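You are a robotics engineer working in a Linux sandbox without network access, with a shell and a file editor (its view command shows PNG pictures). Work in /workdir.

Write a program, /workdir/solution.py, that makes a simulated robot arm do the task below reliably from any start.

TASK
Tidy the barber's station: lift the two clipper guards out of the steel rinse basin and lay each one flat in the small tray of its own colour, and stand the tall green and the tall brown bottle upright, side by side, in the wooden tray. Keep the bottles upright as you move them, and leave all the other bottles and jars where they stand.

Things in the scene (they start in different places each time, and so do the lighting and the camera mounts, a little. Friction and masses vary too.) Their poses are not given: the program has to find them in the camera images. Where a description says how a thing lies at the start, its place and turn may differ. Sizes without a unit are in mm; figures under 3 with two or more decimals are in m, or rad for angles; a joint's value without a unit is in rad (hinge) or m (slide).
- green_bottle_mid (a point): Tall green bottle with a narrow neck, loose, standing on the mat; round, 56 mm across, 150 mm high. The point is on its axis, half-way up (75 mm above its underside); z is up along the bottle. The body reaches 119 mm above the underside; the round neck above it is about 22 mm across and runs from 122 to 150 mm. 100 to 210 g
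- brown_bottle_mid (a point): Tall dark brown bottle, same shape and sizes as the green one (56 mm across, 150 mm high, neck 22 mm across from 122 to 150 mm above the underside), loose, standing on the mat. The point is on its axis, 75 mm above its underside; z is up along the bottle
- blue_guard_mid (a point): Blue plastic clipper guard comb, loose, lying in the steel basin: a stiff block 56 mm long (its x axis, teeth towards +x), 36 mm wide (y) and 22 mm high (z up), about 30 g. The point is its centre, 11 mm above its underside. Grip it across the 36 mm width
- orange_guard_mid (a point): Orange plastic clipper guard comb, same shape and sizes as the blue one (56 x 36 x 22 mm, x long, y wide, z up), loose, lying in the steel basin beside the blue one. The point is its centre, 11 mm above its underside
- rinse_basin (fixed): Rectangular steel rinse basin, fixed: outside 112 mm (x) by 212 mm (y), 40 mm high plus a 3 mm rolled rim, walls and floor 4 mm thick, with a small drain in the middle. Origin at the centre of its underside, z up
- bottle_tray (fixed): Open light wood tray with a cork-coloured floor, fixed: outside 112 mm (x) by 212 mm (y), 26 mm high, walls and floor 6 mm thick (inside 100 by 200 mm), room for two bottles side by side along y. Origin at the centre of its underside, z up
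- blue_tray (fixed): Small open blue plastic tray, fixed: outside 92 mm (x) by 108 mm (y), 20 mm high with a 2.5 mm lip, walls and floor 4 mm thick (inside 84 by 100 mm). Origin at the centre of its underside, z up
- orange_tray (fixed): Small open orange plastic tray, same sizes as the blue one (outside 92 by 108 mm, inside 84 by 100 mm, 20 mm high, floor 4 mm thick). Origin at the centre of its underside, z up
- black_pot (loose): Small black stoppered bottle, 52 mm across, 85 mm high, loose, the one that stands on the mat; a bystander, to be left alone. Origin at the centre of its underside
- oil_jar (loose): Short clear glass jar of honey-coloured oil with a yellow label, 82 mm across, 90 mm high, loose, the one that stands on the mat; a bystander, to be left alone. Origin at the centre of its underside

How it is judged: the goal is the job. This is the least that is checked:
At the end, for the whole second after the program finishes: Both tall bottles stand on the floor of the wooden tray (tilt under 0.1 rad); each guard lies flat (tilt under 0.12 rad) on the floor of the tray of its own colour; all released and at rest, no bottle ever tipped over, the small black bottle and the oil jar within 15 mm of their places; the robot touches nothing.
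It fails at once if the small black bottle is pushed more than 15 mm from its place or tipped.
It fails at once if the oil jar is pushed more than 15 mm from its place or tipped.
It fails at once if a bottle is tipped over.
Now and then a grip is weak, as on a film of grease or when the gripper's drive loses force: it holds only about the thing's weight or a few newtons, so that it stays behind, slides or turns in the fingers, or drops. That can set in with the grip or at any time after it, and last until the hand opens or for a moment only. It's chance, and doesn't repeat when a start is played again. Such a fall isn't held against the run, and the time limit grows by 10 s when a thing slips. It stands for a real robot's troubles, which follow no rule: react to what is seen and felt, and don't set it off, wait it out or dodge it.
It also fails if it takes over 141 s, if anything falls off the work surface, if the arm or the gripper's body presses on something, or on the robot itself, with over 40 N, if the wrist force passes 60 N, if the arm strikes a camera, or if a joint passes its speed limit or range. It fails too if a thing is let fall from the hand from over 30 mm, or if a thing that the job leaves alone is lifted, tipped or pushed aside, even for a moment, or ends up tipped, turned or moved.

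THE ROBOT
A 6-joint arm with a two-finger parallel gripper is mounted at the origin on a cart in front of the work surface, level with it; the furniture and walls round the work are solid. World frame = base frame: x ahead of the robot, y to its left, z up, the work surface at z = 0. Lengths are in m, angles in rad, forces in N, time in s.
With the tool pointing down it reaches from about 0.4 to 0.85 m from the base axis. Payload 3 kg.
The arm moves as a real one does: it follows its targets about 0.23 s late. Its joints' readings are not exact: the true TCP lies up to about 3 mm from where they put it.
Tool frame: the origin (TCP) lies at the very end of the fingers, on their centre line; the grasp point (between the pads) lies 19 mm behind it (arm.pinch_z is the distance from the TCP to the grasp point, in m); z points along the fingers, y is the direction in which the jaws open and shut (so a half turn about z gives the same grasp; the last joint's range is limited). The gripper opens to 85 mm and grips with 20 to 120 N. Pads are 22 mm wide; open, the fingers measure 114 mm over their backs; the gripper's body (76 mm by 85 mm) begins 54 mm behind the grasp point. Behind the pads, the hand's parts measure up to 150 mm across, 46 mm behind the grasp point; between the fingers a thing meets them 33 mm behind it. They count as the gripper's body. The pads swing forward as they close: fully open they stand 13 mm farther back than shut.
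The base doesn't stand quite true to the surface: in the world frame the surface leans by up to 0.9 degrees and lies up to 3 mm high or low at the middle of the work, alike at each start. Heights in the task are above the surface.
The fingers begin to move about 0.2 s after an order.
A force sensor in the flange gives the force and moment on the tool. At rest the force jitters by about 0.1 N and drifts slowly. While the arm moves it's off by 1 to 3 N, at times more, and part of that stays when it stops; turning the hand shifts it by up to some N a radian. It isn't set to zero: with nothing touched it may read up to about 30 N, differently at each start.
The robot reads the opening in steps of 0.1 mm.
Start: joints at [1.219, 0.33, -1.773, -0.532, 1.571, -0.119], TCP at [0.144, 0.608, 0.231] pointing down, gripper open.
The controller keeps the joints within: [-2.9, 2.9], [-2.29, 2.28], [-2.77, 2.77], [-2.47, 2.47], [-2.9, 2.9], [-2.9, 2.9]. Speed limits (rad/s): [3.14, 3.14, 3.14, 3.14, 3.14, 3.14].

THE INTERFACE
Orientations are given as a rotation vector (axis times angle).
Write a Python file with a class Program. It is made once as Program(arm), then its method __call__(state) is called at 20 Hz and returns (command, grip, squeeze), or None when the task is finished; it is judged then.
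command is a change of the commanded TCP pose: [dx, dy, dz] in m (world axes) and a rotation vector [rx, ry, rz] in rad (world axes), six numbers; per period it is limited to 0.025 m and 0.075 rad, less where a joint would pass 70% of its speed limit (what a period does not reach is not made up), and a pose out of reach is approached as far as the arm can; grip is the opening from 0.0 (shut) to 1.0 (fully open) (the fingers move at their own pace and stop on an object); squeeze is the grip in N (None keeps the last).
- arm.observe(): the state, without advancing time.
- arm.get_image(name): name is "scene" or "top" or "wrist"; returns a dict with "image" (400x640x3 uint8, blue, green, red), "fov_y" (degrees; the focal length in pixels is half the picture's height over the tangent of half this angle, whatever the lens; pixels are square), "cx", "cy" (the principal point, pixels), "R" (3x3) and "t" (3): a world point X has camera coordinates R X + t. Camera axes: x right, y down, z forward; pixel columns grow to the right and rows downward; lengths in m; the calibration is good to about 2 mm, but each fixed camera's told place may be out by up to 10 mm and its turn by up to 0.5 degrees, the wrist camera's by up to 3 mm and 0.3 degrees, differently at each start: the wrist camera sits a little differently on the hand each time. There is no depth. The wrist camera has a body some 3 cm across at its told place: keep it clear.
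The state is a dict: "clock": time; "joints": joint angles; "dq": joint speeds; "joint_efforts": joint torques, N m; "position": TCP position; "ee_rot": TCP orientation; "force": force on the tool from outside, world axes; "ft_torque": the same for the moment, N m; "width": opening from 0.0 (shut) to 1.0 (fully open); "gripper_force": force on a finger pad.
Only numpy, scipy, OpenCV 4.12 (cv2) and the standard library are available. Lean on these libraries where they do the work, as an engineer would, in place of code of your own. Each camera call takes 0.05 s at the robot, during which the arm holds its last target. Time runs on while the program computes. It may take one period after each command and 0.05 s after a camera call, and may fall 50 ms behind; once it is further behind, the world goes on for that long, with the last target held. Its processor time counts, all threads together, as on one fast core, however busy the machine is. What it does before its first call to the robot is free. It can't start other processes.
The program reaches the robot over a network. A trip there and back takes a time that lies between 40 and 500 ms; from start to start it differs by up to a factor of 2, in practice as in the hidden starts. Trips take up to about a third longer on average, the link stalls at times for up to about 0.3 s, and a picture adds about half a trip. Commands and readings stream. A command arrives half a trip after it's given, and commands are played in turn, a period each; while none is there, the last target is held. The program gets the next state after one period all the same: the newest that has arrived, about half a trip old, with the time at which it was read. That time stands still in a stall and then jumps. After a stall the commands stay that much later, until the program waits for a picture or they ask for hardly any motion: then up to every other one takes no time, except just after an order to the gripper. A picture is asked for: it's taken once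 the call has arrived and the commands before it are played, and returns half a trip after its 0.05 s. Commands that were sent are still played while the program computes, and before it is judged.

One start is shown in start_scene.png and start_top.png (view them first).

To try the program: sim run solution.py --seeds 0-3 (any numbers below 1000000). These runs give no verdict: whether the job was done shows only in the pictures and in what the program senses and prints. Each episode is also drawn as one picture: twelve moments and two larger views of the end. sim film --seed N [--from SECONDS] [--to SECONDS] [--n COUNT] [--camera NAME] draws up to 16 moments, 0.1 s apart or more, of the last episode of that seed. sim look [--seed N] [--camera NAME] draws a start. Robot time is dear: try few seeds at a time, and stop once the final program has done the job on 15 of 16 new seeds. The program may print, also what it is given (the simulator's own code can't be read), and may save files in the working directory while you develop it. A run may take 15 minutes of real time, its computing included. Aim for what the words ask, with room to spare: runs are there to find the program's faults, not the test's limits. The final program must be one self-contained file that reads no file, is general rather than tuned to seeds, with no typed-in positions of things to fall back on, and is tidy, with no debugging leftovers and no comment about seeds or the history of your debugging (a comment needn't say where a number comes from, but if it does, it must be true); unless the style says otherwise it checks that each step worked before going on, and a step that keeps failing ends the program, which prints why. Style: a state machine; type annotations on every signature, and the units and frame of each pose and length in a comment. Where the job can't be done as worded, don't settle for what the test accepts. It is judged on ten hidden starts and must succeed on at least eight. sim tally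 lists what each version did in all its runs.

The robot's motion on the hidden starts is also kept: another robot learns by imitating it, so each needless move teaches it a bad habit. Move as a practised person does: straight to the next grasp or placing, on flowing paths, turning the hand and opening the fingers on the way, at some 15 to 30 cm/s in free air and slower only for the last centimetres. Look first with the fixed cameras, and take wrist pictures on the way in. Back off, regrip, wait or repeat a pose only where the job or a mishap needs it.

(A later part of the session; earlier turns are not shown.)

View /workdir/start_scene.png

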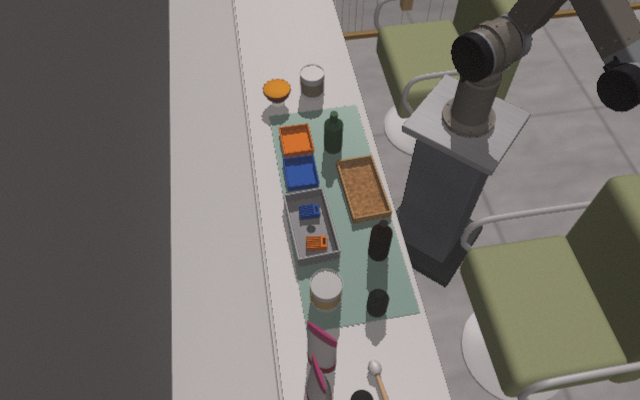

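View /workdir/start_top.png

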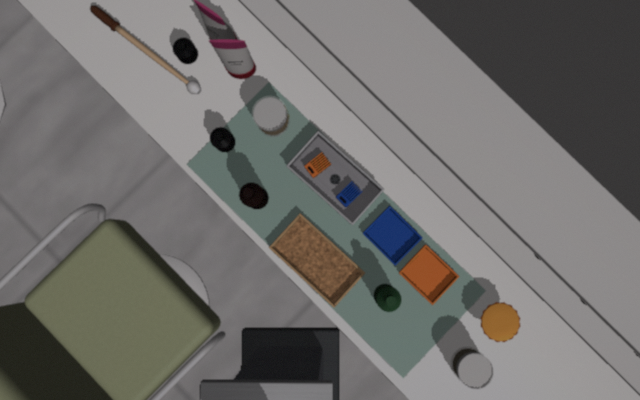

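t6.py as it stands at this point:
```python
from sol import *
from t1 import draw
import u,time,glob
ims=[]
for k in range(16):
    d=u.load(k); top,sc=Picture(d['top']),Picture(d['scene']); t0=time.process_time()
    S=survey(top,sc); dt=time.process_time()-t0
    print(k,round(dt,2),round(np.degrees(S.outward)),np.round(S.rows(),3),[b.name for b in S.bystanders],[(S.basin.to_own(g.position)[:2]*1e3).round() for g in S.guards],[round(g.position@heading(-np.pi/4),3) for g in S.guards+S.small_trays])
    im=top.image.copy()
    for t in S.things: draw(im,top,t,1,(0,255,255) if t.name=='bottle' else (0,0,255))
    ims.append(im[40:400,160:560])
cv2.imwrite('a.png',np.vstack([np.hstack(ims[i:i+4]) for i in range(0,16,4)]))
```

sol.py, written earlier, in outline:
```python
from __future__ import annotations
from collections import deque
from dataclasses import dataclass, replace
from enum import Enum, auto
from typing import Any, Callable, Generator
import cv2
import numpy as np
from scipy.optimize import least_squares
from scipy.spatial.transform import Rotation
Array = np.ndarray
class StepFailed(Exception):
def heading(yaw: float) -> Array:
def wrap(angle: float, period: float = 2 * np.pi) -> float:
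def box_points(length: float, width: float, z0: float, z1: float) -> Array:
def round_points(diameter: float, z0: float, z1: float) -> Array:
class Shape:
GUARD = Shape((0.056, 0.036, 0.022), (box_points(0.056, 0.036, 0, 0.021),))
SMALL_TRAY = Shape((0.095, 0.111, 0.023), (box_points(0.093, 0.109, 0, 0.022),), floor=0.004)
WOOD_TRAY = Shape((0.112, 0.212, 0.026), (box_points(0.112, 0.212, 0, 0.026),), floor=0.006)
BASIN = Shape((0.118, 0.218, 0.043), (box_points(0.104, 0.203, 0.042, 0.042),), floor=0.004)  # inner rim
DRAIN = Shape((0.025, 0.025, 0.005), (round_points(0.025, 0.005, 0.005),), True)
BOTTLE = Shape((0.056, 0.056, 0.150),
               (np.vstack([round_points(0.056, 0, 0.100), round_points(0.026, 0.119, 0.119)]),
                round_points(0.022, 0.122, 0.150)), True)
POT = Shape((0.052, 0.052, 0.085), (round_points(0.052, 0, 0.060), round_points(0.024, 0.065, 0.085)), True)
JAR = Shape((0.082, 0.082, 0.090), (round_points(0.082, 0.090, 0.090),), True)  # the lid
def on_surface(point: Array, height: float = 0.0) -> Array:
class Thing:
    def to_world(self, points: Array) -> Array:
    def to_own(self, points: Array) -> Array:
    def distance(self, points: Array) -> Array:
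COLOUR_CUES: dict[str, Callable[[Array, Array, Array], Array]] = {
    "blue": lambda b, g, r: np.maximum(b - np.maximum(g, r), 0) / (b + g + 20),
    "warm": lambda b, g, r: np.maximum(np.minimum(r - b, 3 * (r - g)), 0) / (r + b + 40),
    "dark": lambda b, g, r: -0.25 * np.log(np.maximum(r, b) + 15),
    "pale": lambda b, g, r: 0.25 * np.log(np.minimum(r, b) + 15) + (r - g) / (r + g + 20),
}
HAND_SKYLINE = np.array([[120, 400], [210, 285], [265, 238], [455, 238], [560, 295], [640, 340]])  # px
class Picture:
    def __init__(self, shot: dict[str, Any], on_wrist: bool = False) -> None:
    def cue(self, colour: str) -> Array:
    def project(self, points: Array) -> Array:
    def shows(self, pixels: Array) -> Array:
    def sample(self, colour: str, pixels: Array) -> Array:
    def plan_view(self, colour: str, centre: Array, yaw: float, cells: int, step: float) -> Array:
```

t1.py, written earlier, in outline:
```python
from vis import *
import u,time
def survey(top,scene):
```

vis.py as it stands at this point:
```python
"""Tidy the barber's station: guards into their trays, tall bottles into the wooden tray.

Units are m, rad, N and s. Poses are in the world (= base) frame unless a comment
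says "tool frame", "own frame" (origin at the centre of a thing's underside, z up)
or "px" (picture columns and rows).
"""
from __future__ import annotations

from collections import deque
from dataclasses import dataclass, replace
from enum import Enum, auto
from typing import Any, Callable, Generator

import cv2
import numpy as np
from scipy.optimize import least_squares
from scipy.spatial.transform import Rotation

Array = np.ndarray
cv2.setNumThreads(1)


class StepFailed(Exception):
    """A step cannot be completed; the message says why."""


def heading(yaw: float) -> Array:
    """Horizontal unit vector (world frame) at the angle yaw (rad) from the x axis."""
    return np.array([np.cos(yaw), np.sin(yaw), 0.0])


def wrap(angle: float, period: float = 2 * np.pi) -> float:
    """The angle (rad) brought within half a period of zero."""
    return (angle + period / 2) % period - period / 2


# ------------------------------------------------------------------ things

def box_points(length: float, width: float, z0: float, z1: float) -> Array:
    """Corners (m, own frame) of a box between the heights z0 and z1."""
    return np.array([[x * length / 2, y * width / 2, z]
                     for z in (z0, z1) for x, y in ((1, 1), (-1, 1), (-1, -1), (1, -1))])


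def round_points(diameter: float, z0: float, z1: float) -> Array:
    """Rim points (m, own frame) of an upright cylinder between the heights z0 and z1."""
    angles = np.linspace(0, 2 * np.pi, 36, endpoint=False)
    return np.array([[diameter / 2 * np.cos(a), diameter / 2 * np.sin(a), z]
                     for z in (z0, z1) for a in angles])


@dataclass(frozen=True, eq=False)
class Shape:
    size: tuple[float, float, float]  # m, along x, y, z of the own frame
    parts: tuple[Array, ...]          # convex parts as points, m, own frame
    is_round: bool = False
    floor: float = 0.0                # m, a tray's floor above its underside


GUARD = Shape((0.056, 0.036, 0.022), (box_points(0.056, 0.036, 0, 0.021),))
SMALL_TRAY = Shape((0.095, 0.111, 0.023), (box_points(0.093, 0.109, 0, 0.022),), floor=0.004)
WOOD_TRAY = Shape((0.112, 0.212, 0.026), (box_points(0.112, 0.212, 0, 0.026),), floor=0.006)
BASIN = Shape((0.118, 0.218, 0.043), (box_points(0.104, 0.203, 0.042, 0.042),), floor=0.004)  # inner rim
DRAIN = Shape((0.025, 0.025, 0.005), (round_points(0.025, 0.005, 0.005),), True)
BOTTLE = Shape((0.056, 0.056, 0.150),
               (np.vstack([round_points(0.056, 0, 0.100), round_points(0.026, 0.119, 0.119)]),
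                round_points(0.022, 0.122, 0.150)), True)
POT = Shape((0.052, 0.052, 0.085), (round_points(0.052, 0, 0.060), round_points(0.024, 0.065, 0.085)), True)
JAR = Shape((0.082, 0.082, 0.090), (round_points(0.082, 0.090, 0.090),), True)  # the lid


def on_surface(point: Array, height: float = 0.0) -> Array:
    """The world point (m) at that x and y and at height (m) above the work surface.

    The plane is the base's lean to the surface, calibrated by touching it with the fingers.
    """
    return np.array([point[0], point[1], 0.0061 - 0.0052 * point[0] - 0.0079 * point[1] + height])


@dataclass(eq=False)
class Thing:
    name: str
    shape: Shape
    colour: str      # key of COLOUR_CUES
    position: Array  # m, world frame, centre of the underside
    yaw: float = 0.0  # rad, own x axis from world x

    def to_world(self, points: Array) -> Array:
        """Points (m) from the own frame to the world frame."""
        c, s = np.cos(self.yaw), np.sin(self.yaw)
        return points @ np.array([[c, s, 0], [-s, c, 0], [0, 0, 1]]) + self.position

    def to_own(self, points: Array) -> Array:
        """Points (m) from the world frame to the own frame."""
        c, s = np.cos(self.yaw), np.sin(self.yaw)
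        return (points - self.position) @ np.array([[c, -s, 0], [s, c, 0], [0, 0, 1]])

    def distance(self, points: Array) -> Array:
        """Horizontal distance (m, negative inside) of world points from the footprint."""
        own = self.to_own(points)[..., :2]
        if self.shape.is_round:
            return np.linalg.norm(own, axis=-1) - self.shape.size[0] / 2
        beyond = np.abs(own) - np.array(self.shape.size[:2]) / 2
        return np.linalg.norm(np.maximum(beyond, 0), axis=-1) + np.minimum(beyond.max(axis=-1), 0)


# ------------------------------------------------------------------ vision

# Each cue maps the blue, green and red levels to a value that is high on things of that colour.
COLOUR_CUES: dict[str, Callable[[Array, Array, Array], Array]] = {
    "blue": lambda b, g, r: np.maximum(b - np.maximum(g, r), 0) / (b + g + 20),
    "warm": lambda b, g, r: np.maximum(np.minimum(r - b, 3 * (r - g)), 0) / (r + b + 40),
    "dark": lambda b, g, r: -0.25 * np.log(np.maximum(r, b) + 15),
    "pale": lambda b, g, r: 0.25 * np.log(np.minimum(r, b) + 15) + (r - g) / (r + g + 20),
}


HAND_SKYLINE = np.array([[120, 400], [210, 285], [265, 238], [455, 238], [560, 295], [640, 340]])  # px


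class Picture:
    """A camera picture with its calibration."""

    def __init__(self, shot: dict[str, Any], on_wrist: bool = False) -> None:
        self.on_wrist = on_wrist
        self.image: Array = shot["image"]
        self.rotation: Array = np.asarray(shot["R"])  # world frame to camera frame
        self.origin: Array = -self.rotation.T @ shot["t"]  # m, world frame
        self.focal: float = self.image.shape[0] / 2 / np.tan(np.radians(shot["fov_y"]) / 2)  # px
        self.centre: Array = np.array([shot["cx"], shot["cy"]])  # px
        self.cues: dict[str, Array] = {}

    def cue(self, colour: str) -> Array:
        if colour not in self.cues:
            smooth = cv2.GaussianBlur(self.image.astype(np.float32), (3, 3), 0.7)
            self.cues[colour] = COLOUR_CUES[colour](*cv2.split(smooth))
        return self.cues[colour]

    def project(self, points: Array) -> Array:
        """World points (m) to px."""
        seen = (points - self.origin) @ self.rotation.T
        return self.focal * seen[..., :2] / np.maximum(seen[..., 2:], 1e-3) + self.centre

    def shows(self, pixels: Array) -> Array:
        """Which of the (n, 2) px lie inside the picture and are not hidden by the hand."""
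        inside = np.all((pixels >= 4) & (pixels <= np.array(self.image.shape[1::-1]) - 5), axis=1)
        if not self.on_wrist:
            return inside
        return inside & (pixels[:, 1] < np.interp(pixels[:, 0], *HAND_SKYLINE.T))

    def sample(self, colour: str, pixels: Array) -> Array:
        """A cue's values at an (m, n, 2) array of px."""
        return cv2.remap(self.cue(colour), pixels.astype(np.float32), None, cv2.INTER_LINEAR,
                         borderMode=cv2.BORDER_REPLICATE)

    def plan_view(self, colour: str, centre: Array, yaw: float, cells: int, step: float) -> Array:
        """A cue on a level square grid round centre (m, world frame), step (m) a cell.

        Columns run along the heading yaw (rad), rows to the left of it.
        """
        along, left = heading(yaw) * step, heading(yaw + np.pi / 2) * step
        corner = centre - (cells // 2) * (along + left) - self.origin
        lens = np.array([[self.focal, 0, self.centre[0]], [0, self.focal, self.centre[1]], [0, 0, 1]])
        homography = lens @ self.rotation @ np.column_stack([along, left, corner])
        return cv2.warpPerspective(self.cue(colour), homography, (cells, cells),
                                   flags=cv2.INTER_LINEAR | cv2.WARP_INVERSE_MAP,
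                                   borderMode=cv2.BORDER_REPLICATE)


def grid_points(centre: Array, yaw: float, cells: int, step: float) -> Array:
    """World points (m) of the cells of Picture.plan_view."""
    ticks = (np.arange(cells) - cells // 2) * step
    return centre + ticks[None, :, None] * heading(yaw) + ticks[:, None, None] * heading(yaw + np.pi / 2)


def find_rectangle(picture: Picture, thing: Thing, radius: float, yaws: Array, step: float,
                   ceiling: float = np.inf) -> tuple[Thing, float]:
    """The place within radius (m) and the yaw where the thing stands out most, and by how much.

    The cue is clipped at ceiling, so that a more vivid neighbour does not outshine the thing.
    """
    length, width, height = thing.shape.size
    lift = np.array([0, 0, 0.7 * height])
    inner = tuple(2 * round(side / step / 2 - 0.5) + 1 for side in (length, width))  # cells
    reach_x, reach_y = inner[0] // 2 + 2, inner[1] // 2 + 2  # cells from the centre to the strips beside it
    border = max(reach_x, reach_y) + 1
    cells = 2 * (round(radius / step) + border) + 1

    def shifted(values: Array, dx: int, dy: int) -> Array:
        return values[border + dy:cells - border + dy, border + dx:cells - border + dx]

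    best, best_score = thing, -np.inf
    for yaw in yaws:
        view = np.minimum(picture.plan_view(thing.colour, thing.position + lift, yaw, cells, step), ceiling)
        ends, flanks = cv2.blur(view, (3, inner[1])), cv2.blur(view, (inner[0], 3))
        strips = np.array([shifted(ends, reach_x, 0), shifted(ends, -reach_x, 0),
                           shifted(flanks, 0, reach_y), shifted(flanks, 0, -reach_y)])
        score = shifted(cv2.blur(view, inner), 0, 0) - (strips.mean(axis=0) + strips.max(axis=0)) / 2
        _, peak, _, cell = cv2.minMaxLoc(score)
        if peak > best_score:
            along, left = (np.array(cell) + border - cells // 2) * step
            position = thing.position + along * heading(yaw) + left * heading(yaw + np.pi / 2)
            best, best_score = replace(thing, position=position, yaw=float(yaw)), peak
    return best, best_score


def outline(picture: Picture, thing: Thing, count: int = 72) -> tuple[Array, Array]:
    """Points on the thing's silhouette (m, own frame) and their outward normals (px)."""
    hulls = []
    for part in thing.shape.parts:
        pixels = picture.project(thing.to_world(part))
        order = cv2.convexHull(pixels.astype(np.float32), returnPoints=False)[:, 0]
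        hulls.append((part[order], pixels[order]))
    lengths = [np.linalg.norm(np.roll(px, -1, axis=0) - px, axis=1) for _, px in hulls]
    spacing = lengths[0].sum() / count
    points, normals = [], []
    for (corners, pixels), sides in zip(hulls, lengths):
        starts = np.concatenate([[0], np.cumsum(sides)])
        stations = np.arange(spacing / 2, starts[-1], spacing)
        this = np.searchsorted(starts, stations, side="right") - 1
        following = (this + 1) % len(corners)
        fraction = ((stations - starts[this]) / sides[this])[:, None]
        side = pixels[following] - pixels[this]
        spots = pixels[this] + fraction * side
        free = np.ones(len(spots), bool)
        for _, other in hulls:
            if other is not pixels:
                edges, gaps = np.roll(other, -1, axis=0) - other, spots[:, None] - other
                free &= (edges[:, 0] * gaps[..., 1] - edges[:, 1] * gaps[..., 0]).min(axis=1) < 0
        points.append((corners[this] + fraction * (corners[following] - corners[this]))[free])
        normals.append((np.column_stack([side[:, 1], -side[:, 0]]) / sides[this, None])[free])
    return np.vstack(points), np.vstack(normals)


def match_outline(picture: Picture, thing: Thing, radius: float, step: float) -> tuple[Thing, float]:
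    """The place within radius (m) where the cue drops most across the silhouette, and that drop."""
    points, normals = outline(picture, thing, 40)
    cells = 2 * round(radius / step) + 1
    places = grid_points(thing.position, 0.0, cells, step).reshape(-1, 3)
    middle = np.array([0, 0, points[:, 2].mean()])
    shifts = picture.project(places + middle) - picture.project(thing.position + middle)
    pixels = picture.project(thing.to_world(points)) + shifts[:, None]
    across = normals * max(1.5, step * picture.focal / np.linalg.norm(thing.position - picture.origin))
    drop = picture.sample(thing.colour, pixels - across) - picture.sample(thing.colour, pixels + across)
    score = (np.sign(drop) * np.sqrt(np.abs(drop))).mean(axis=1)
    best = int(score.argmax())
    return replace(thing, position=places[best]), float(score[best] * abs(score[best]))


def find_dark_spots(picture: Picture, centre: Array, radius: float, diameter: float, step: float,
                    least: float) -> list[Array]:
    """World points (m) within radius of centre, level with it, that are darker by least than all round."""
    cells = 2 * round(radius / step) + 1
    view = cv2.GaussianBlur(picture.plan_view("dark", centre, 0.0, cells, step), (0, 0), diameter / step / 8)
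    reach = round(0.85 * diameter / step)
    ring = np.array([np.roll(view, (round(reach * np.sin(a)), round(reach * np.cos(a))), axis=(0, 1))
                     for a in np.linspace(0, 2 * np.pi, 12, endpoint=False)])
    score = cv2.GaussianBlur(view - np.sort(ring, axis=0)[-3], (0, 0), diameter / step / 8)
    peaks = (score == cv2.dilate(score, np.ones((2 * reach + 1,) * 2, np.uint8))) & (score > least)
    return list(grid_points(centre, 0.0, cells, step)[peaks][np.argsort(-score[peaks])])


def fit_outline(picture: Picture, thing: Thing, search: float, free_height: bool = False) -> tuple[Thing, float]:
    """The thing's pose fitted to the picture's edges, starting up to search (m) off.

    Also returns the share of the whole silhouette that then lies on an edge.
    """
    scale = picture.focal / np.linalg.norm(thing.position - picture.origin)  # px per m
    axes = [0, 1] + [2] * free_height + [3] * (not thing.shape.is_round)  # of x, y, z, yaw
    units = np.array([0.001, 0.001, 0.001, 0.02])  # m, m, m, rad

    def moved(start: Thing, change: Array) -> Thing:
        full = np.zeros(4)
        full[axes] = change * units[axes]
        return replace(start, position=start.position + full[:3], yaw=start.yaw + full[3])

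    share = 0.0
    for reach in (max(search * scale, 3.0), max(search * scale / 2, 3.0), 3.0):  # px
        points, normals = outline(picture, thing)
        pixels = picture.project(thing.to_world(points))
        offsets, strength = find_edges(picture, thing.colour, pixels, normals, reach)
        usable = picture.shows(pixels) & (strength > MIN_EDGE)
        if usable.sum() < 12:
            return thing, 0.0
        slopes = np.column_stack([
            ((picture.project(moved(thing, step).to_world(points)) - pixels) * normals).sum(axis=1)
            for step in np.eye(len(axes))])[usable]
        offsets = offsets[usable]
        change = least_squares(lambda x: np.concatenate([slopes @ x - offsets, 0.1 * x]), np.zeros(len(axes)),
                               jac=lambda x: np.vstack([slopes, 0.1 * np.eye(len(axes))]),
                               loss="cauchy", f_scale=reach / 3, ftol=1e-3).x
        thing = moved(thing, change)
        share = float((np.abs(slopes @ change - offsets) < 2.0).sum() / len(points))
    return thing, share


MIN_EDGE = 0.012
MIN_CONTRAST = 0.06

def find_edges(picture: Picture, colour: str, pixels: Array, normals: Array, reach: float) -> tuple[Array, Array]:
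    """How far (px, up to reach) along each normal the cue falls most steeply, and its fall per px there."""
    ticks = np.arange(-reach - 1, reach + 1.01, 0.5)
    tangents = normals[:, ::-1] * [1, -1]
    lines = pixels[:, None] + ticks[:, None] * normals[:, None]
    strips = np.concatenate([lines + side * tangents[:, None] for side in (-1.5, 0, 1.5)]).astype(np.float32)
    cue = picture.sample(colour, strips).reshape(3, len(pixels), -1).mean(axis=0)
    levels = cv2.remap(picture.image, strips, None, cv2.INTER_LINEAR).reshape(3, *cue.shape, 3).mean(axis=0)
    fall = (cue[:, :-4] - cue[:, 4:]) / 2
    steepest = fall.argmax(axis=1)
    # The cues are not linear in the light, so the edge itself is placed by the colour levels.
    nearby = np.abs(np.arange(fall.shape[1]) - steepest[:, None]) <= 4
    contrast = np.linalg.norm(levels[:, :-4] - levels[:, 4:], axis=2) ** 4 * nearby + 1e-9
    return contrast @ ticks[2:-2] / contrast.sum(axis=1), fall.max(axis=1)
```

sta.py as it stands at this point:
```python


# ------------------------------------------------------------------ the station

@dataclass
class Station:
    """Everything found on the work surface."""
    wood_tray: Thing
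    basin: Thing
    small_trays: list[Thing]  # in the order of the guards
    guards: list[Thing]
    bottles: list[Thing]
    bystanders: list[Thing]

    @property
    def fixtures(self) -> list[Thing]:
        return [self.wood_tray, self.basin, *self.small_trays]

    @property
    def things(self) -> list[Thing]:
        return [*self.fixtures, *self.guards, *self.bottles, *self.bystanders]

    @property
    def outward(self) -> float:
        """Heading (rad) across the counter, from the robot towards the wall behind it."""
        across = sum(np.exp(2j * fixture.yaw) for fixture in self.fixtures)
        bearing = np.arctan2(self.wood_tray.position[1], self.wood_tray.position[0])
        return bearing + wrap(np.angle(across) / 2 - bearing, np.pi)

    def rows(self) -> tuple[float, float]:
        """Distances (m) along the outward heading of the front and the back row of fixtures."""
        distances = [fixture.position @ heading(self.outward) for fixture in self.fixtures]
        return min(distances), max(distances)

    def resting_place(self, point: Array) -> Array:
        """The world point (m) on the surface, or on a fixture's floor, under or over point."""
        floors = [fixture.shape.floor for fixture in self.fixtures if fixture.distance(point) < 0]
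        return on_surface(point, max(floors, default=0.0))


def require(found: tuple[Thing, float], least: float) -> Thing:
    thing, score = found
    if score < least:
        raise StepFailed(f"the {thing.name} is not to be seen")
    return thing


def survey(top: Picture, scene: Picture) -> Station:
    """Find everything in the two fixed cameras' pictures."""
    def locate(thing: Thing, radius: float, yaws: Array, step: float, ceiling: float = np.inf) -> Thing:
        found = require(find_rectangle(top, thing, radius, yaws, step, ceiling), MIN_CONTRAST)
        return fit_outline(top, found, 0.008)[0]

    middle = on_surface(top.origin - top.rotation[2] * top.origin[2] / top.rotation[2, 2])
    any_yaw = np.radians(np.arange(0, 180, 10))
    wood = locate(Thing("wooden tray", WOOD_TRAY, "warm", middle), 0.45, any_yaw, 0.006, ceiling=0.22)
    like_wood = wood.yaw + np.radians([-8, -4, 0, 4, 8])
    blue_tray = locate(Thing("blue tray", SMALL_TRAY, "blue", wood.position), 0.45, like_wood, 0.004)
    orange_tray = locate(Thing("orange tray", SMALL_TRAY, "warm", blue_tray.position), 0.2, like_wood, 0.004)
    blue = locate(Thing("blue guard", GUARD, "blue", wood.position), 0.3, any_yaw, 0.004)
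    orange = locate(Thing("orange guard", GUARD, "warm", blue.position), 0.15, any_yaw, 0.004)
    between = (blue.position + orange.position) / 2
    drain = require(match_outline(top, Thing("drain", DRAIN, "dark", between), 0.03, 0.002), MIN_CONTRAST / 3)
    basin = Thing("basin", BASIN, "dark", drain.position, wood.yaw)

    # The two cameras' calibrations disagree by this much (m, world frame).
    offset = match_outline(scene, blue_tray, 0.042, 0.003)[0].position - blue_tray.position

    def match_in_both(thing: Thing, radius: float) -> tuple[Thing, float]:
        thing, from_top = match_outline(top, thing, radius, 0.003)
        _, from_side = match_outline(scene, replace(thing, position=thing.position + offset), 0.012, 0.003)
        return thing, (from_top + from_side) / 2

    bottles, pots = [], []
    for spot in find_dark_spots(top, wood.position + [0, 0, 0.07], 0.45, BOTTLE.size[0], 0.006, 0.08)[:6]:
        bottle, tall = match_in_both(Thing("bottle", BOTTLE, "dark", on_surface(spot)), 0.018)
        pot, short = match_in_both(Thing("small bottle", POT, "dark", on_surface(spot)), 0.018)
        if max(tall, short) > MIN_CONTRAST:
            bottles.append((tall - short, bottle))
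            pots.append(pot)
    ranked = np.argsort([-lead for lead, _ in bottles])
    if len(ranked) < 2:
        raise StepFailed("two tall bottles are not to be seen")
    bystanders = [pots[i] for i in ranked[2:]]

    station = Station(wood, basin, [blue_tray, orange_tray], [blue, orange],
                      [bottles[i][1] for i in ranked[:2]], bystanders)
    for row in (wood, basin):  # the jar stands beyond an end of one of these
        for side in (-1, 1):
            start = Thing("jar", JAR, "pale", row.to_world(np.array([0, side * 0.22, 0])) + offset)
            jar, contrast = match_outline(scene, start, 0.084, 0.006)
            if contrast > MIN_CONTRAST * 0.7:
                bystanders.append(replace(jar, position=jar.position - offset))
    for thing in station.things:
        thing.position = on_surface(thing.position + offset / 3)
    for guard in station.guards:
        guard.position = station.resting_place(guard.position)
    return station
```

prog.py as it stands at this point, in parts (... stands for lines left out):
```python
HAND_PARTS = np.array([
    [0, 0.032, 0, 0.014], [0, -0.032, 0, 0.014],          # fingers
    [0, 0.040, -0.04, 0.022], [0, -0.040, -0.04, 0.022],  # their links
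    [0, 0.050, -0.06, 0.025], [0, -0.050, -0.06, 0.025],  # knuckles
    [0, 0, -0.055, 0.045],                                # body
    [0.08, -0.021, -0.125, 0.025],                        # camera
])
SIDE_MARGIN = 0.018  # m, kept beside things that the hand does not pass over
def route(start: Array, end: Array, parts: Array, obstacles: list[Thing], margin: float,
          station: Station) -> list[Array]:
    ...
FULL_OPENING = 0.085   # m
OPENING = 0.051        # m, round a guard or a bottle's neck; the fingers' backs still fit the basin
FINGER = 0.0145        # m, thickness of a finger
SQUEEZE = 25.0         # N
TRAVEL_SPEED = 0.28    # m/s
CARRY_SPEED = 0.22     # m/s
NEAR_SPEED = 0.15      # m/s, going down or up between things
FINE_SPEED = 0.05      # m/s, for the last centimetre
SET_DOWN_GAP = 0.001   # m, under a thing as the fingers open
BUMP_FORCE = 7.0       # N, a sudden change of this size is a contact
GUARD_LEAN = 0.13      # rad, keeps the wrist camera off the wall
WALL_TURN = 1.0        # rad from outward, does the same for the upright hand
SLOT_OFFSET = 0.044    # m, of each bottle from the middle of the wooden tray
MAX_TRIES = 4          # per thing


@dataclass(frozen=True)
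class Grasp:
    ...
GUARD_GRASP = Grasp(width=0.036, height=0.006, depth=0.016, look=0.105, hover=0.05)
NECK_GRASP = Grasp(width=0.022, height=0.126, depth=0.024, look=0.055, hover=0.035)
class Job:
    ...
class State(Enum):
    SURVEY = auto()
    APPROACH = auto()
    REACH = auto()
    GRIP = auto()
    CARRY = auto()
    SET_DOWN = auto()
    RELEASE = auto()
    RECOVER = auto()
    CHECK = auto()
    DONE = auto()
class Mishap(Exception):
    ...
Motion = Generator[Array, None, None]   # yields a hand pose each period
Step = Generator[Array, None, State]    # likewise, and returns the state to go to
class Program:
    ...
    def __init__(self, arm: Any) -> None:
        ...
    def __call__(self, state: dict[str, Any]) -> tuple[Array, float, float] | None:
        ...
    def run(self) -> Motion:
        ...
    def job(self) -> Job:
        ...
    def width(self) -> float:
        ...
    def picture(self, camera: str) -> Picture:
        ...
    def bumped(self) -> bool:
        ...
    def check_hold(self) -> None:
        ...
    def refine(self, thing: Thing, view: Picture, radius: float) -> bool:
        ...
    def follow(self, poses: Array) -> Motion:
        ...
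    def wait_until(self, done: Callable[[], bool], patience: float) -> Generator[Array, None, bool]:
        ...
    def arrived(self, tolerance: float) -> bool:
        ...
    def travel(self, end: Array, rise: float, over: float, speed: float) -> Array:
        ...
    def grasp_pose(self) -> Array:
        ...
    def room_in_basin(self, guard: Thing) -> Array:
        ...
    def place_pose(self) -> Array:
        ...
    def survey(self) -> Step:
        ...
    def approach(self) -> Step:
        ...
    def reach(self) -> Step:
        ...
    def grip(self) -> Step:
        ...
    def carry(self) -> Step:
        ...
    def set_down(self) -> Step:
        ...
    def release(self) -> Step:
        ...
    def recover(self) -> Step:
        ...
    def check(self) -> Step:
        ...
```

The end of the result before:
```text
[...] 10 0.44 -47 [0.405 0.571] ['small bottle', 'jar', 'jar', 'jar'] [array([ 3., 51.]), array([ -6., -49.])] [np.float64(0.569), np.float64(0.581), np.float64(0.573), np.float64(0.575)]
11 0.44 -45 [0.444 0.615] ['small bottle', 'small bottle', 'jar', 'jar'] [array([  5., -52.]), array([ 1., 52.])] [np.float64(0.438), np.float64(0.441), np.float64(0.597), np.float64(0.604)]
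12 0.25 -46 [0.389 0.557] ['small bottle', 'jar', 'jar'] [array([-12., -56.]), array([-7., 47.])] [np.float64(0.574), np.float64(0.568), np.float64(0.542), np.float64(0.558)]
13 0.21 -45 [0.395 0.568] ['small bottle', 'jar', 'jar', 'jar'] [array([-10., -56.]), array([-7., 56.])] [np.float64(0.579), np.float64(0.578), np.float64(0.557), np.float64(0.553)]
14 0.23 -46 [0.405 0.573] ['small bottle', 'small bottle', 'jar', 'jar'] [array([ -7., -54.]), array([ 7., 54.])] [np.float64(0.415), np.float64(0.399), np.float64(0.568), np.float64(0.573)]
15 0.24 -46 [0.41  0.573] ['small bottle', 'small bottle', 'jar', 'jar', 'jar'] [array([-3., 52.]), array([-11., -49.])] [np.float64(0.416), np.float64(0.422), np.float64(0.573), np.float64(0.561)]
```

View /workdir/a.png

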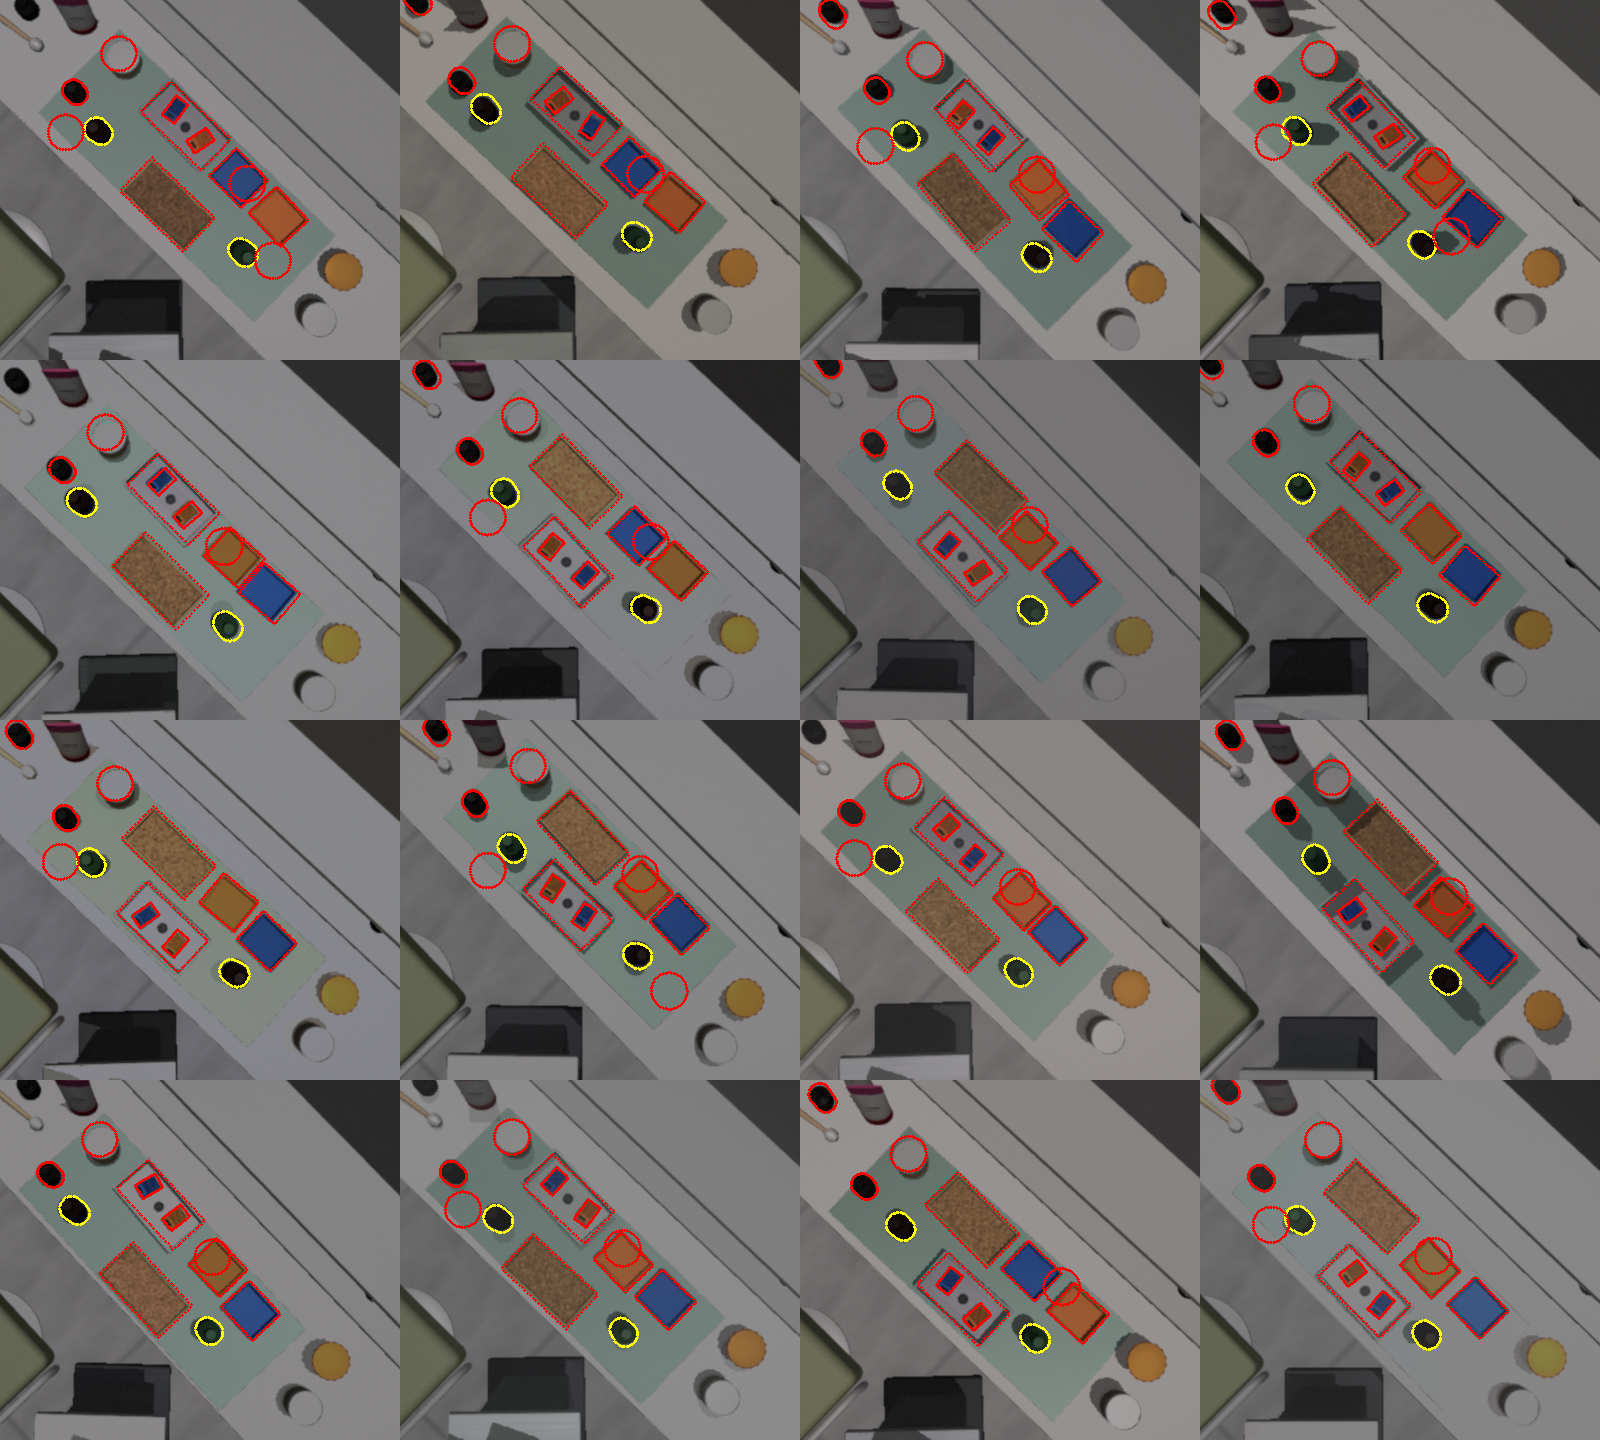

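```bash
cd /workdir; python3 - <<'E'
s=open('vis.py').read()
s=s.replace('''def match_outline(picture: Picture, thing: Thing, radius: float, step: float) -> tuple[Thing, float]:
    """The place within radius (m) where the cue drops most across the silhouette, and that drop."""''','''def match_outline(picture: Picture, thing: Thing, radius: float, step: float,
                  allowed: Callable[[Array], Array] | None = None) -> tuple[Thing, float]:
    """The place within radius (m) where the cue drops most across the silhouette, and that drop.

    allowed, if given, tells which of some world points (m) may be the place.
    """''')
s=s.replace("reshape(-1, 3)\n    middle","reshape(-1, 3)\n    if allowed is not None:\n        places = places[allowed(places)]\n    middle")
open('vis.py','w').write(s)
s=open('sta.py').read()
a=s.index("    for row in (wood, basin)"); b=s.index("    for thing in station.things:\n        thing.position = on_s")
s=s[:a]+'''    jar, _ = match_outline(scene, Thing("oil jar", JAR, "pale", between + offset), 0.42, 0.007,
                           lambda places: station.has_room(places - offset, JAR.size[0] / 2 - 0.005))
    bystanders.append(replace(jar, position=jar.position - offset))
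'''+s[b:]
s=s.replace('''    def resting_place(''','''    def has_room(self, points: Array, radius: float) -> Array:
        """Which world points (m) lie along the rows with nothing known within radius (m)."""
        front, back = self.rows()
        depths = points @ heading(self.outward)
        clear = np.min([thing.distance(points) for thing in self.things], axis=0) > radius
        return clear & (depths > front - radius) & (depths < back + radius)

    def resting_place(''')
open('sta.py','w').write(s)
E
sed -i 's/^GUARD_LEAN = 0.13 /GUARD_LEAN = 0.17 /' prog.py
cat > mk.sh <<'E'
cat vis.py sta.py mot.py prog.py > sol.py; cat sol.py dbg.py > run.py
E
sh mk.sh; sed -i 's/\[b.name for b in S.bystanders\].*/S.bystanders[-1].position.round(2))/' t6.py; python3 t6.py; sim run run.py --seeds 6
```

```text
0 0.25 -46 [0.427 0.599] [ 0.83 -0.04  0.  ]
1 0.25 -44 [0.432 0.602] [ 0.82 -0.02  0.  ]
2 0.23 -48 [0.42  0.574] [ 0.83 -0.03  0.  ]
3 0.23 -46 [0.419 0.582] [ 0.82 -0.04  0.  ]
4 0.24 -45 [0.41 0.57] [ 0.79 -0.01  0.  ]
5 0.25 -47 [0.436 0.612] [ 0.83 -0.03  0.  ]
6 0.25 -45 [0.445 0.603] [ 0.82 -0.03  0.  ]
7 0.37 -46 [0.436 0.603] [ 0.84 -0.04  0.  ]
8 0.41 -45 [0.435 0.59 ] [ 0.82 -0.04  0.  ]
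9 0.32 -46 [0.454 0.621] [ 0.86 -0.03  0.  ]
10 0.31 -47 [0.405 0.571] [ 0.81 -0.02  0.  ]
11 0.28 -45 [0.444 0.615] [ 0.81 -0.06  0.  ]
12 0.25 -46 [0.389 0.557] [0.81 0.02 0.  ]
13 0.27 -45 [0.395 0.568] [ 0.82 -0.01  0.  ]
14 0.27 -46 [0.405 0.573] [ 0.8 -0.   0. ]
15 0.27 -46 [0.41  0.573] [ 0.81 -0.03  0.  ]
seed 6: ran (13.93 s, 0.12 s of it while the program computed)
  peaks (forces smoothed over 0.04 s; joint_speed as a share of its limit): {'wrist_N': 3.51, 'joint_speed': 0.19}
  printed:
    d/r0.pk
      4.1 refine blue guard True [-1.3 -0.4  0. ]
      5.6 refine blue tray False [0. 0. 0.]
      10.9 refine orange guard False [0. 0. 0.]
    10.9 s, orange guard: it is not where it was expected
    Stopped in RECOVER: recover
seed 6 drawn, picture: /workdir/pics/film_20_6.png
1 run
```

```bash
cd /workdir; cat > show.py <<'E'
from sol import *
from t1 import draw
import pickle,sys
log,pics,ev=pickle.load(open(f'd/r{sys.argv[1]}.pk','rb'))
print([(e[0],round(e[1],1)) for e in ev])
ims=[]
for n,cur,im,st,pose in pics[2:]:
    a=im['image'].copy(); cv2.putText(a,f"{n} {cur} {st['clock']:.1f}",(5,20),0,.7,(0,255,255),2); ims.append(a)
while len(ims)%3: ims.append(ims[0]*0)
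cv2.imwrite('a.png',np.vstack([np.hstack(ims[i:i+3]) for i in range(0,len(ims),3)]))
if len(sys.argv)>2:
  for c,s,p,o in log[::int(sys.argv[4]) if len(sys.argv)>4 else 1]:
    if float(sys.argv[2])<=s['clock']<=float(sys.argv[3]): print(c[:6],f"{s['clock']:.2f}",(s['position']*1e3).round(1),(p[:3]*1e3).round(1),s['force'].round(1),round(s['width']*85,1),round(s['gripper_force'],1))
E
python3 show.py 0 4 11 2
```

View /workdir/a.png

```text
[('survey', 0.0), ('approach', 0.4), ('reach', 4.1), ('grip', 5.6), ('carry', 6.0), ('set_down', 8.1), ('release', 9.0), ('approach', 9.4), ('recover', 10.9)]
reach 4.08 [471.7 -34.  158.6] [ 508.4 -105.6  111.8] [-3.8  5.9  2.1] 51.0 0.0
reach 4.47 [503.4 -96.8 131.2] [ 508.  -105.7   96.8] [-3.1  4.2  1.1] 51.0 0.0
reach 4.58 [ 505.1 -100.5  123.6] [ 507.7 -105.8   81.9] [-3.6  4.3  2.9] 51.0 0.0
reach 4.67 [ 506.3 -102.3  113.7] [ 507.4 -105.9   66.9] [-3.3  5.2  3. ] 51.0 0.0
reach 4.78 [ 507.5 -103.5  101.7] [ 507.3 -105.9   51.9] [-2.8  5.2  2.7] 51.0 0.0
reach 4.88 [ 507.8 -104.1   86.9] [ 507.3 -105.9   36.9] [-3.   5.8  2.1] 51.0 0.0
reach 4.97 [ 507.  -104.2   73.5] [ 507.3 -105.9   25.6] [-3.4  4.4  2.3] 51.0 0.0
reach 5.08 [ 506.1 -104.1   57.6] [ 507.3 -105.9   19.9] [-2.8  4.7  1.6] 51.0 0.0
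reach 5.17 [ 506.1 -104.1   45.3] [ 507.3 -105.9   15.4] [-2.8  4.9  1.4] 51.0 0.0
reach 5.28 [ 506.  -104.1   34.5] [ 507.3 -105.9   14.3] [-3.   5.1  1.3] 51.0 0.0
reach 5.38 [ 506.  -104.2   26.8] [ 507.3 -105.9   14.3] [-3.3  5.5  1.9] 51.0 0.0
reach 5.47 [ 506.6 -104.4   21.5] [ 507.3 -105.9   14.3] [-3.1  4.9  2.3] 51.0 0.0
grip 5.58 [ 506.9 -105.1   17.9] [ 507.3 -105.9   14.3] [-3.   4.1  2.5] 51.0 0.0
grip 5.68 [ 507.1 -105.3   16.2] [ 507.3 -105.9   14.3] [-2.7  5.1  2.3] 51.0 0.0
grip 5.78 [ 507.2 -105.4   15.5] [ 507.3 -105.9   14.3] [-3.6  5.4  2.3] 51.0 0.0
grip 5.88 [ 507.3 -105.5   15.2] [ 507.3 -105.9   14.3] [-3.   5.3  2.1] 46.4 0.0
carry 5.97 [ 507.5 -105.7   15.3] [ 507.3 -105.9   15.5] [-3.5  5.9  2.6] 35.2 24.9
carry 6.21 [ 507.5 -105.7   15.3] [ 507.3 -105.9   21.9] [-3.3  6.   1.6] 35.2 25.0
carry 6.30 [ 507.5 -105.7   15.3] [ 507.3 -105.9   35.5] [-3.4  6.1  1.4] 35.2 25.0
carry 6.41 [ 508.1 -105.9   16.7] [ 507.3 -107.9   54.7] [-3.8  5.5  0.6] 35.2 24.9
carry 6.51 [ 510.  -106.5   24.5] [ 507.9 -119.2   66.9] [-3.6  6.3  0. ] 35.2 24.9
carry 6.60 [ 510.7 -107.2   36. ] [ 508.8 -139.5   69.6] [-2.8  5.   0.4] 35.2 24.9
carry 6.70 [ 511.3 -111.5   50.2] [ 509.8 -161.    69.6] [-2.6  6.   0.8] 35.2 24.9
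carry 6.80 [ 509.9 -121.8   59.7] [ 510.  -182.6   69.6] [-2.4  6.3  2.2] 35.2 24.9
carry 6.89 [ 508.1 -136.1   63.5] [ 508.5 -204.1   69.6] [-3.5  5.2  1.9] 35.2 24.9
carry 7.00 [ 508.6 -156.6   66.2] [ 505.4 -225.5   69.6] [-4.5  5.3  2. ] 35.2 24.9
carry 7.10 [ 508.7 -177.1   67.7] [ 500.7 -246.5   69.6] [-3.7  5.9  1.8] 35.2 24.9
carry 7.21 [ 507.8 -200.2   70. ] [ 494.3 -267.1   69.6] [-2.8  5.3  0.9] 35.2 24.9
carry 7.30 [ 505.8 -220.    72.1] [ 486.8 -287.3   69.6] [-3.3  6.   2.8] 35.2 24.9
carry 7.41 [ 501.3 -242.9   73. ] [ 479.1 -307.5   69.6] [-2.8  5.3  2.5] 35.2 24.9
carry 7.50 [ 496.  -261.9   73.1] [ 471.3 -327.6   69.6] [-3.5  5.1  0.6] 35.2 24.9
carry 7.60 [ 489.1 -282.3   73.1] [ 463.6 -347.8   69.6] [-3.6  5.   1.2] 35.2 24.9
carry 7.70 [ 481.7 -302.6   73.1] [ 455.9 -367.9   69.6] [-2.8  6.2  2.7] 35.2 24.9
carry 7.80 [ 474.2 -322.8   73.1] [ 448.2 -388.1   69.6] [-3.6  5.2  1.4] 35.2 24.9
carry 7.91 [ 465.8 -344.6   73.1] [ 441.8 -405.    64.4] [-3.7  5.1  1.5] 35.2 24.9
carry 8.00 [ 458.8 -363.1   73.1] [ 439.  -412.2   50.6] [-2.5  4.5  1.2] 35.2 24.9
set_do 8.09 [ 451.9 -380.9   72. ] [ 438.8 -412.7   40.6] [-3.   4.6  2.2] 35.2 24.9
set_do 8.32 [ 440.1 -406.4   51.8] [ 438.8 -412.7   35.8] [-4.1  4.6  2.1] 35.2 24.9
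set_do 8.43 [ 439.2 -410.1   46.3] [ 438.8 -412.7   30.9] [-3.4  5.6  2. ] 35.2 24.9
set_do 8.53 [ 439.  -411.5   41.7] [ 438.8 -412.7   26. ] [-3.9  5.2  2.1] 35.2 24.9
set_do 8.62 [ 438.9 -412.    37.4] [ 438.8 -412.7   21.2] [-3.7  5.1  1.9] 35.2 24.9
set_do 8.72 [ 438.9 -412.2   32.7] [ 438.8 -412.7   18.1] [-3.4  4.7  2.3] 35.2 24.9
set_do 8.83 [ 439.  -412.4   27.5] [ 438.8 -412.7   18.1] [-3.7  4.9  2.1] 35.2 24.9
set_do 8.93 [ 438.9 -412.4   23.5] [ 438.8 -412.7   18.1] [-3.8  5.1  1.6] 35.2 24.9
releas 9.03 [ 438.9 -412.4   20.8] [ 438.8 -412.7   18.1] [-3.   5.5  2. ] 35.2 24.9
releas 9.12 [ 439.  -412.4   19.5] [ 438.8 -412.7   18.1] [-3.1  4.7  1.3] 35.2 24.9
releas 9.22 [ 439.  -412.4   19. ] [ 438.8 -412.7   18.1] [-3.5  4.3  1.2] 35.2 24.9
releas 9.32 [ 439.  -412.5   18.8] [ 438.8 -412.7   18.1] [-3.3  3.9  1.9] 40.0 0.0
approa 9.43 [ 439.  -412.5   18.8] [ 438.8 -412.7   21.4] [-3.2  3.8  1.8] 50.8 0.0
approa 9.53 [ 439.  -412.5   18.7] [ 438.8 -412.7   31.4] [-3.3  3.7  2.3] 51.0 0.0
approa 9.62 [ 439.  -412.5   18.7] [ 441.  -409.9   46.7] [-3.1  3.8  2. ] 51.0 0.0
approa 9.72 [ 439.8 -413.5   22.7] [ 449.8 -398.4   57. ] [-4.1  5.6  0.3] 51.0 0.0
approa 9.81 [ 440.8 -414.6   30.9] [ 464.  -380.    64.5] [-3.2  5.1  1.6] 51.0 0.0
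approa 9.93 [ 442.6 -412.9   44.4] [ 477.9 -358.4   73.5] [-5.4  4.6  1.9] 51.0 0.0
approa 10.03 [ 450.4 -403.3   54.1] [ 486.1 -334.6   83.5] [-4.   4.   1.2] 51.0 0.0
approa 10.12 [ 461.5 -388.4   62.9] [ 487.3 -309.7   94.2] [-3.5  4.   2.6] 51.0 0.0
approa 10.23 [ 473.9 -367.5   72.9] [ 482.  -285.3  104.8] [-3.1  3.8  1.5] 51.0 0.0
approa 10.33 [ 481.9 -345.2   82.8] [ 473.1 -261.8  115.2] [-3.   3.9  1.3] 51.0 0.0
approa 10.43 [ 484.7 -321.4   93.3] [ 464.2 -238.3  125.5] [-3.2  4.6  0.6] 51.0 0.0
approa 10.48 [ 484.  -309.3   98.7] [ 455.5 -215.6  135.4] [-3.   5.4  1.8] 51.0 0.0
approa 10.62 [ 477.1 -275.6  113.7] [ 448.5 -197.1  139.6] [-3.7  4.7  2. ] 51.0 0.0
approa 10.72 [ 471.8 -257.7  121.5] [ 444.  -185.4  134.4] [-3.4  4.5  0.9] 51.0 0.0
approa 10.82 [ 466.2 -241.9  128.2] [ 442.8 -182.2  120.2] [-3.4  3.6  1.2] 51.0 0.0
```

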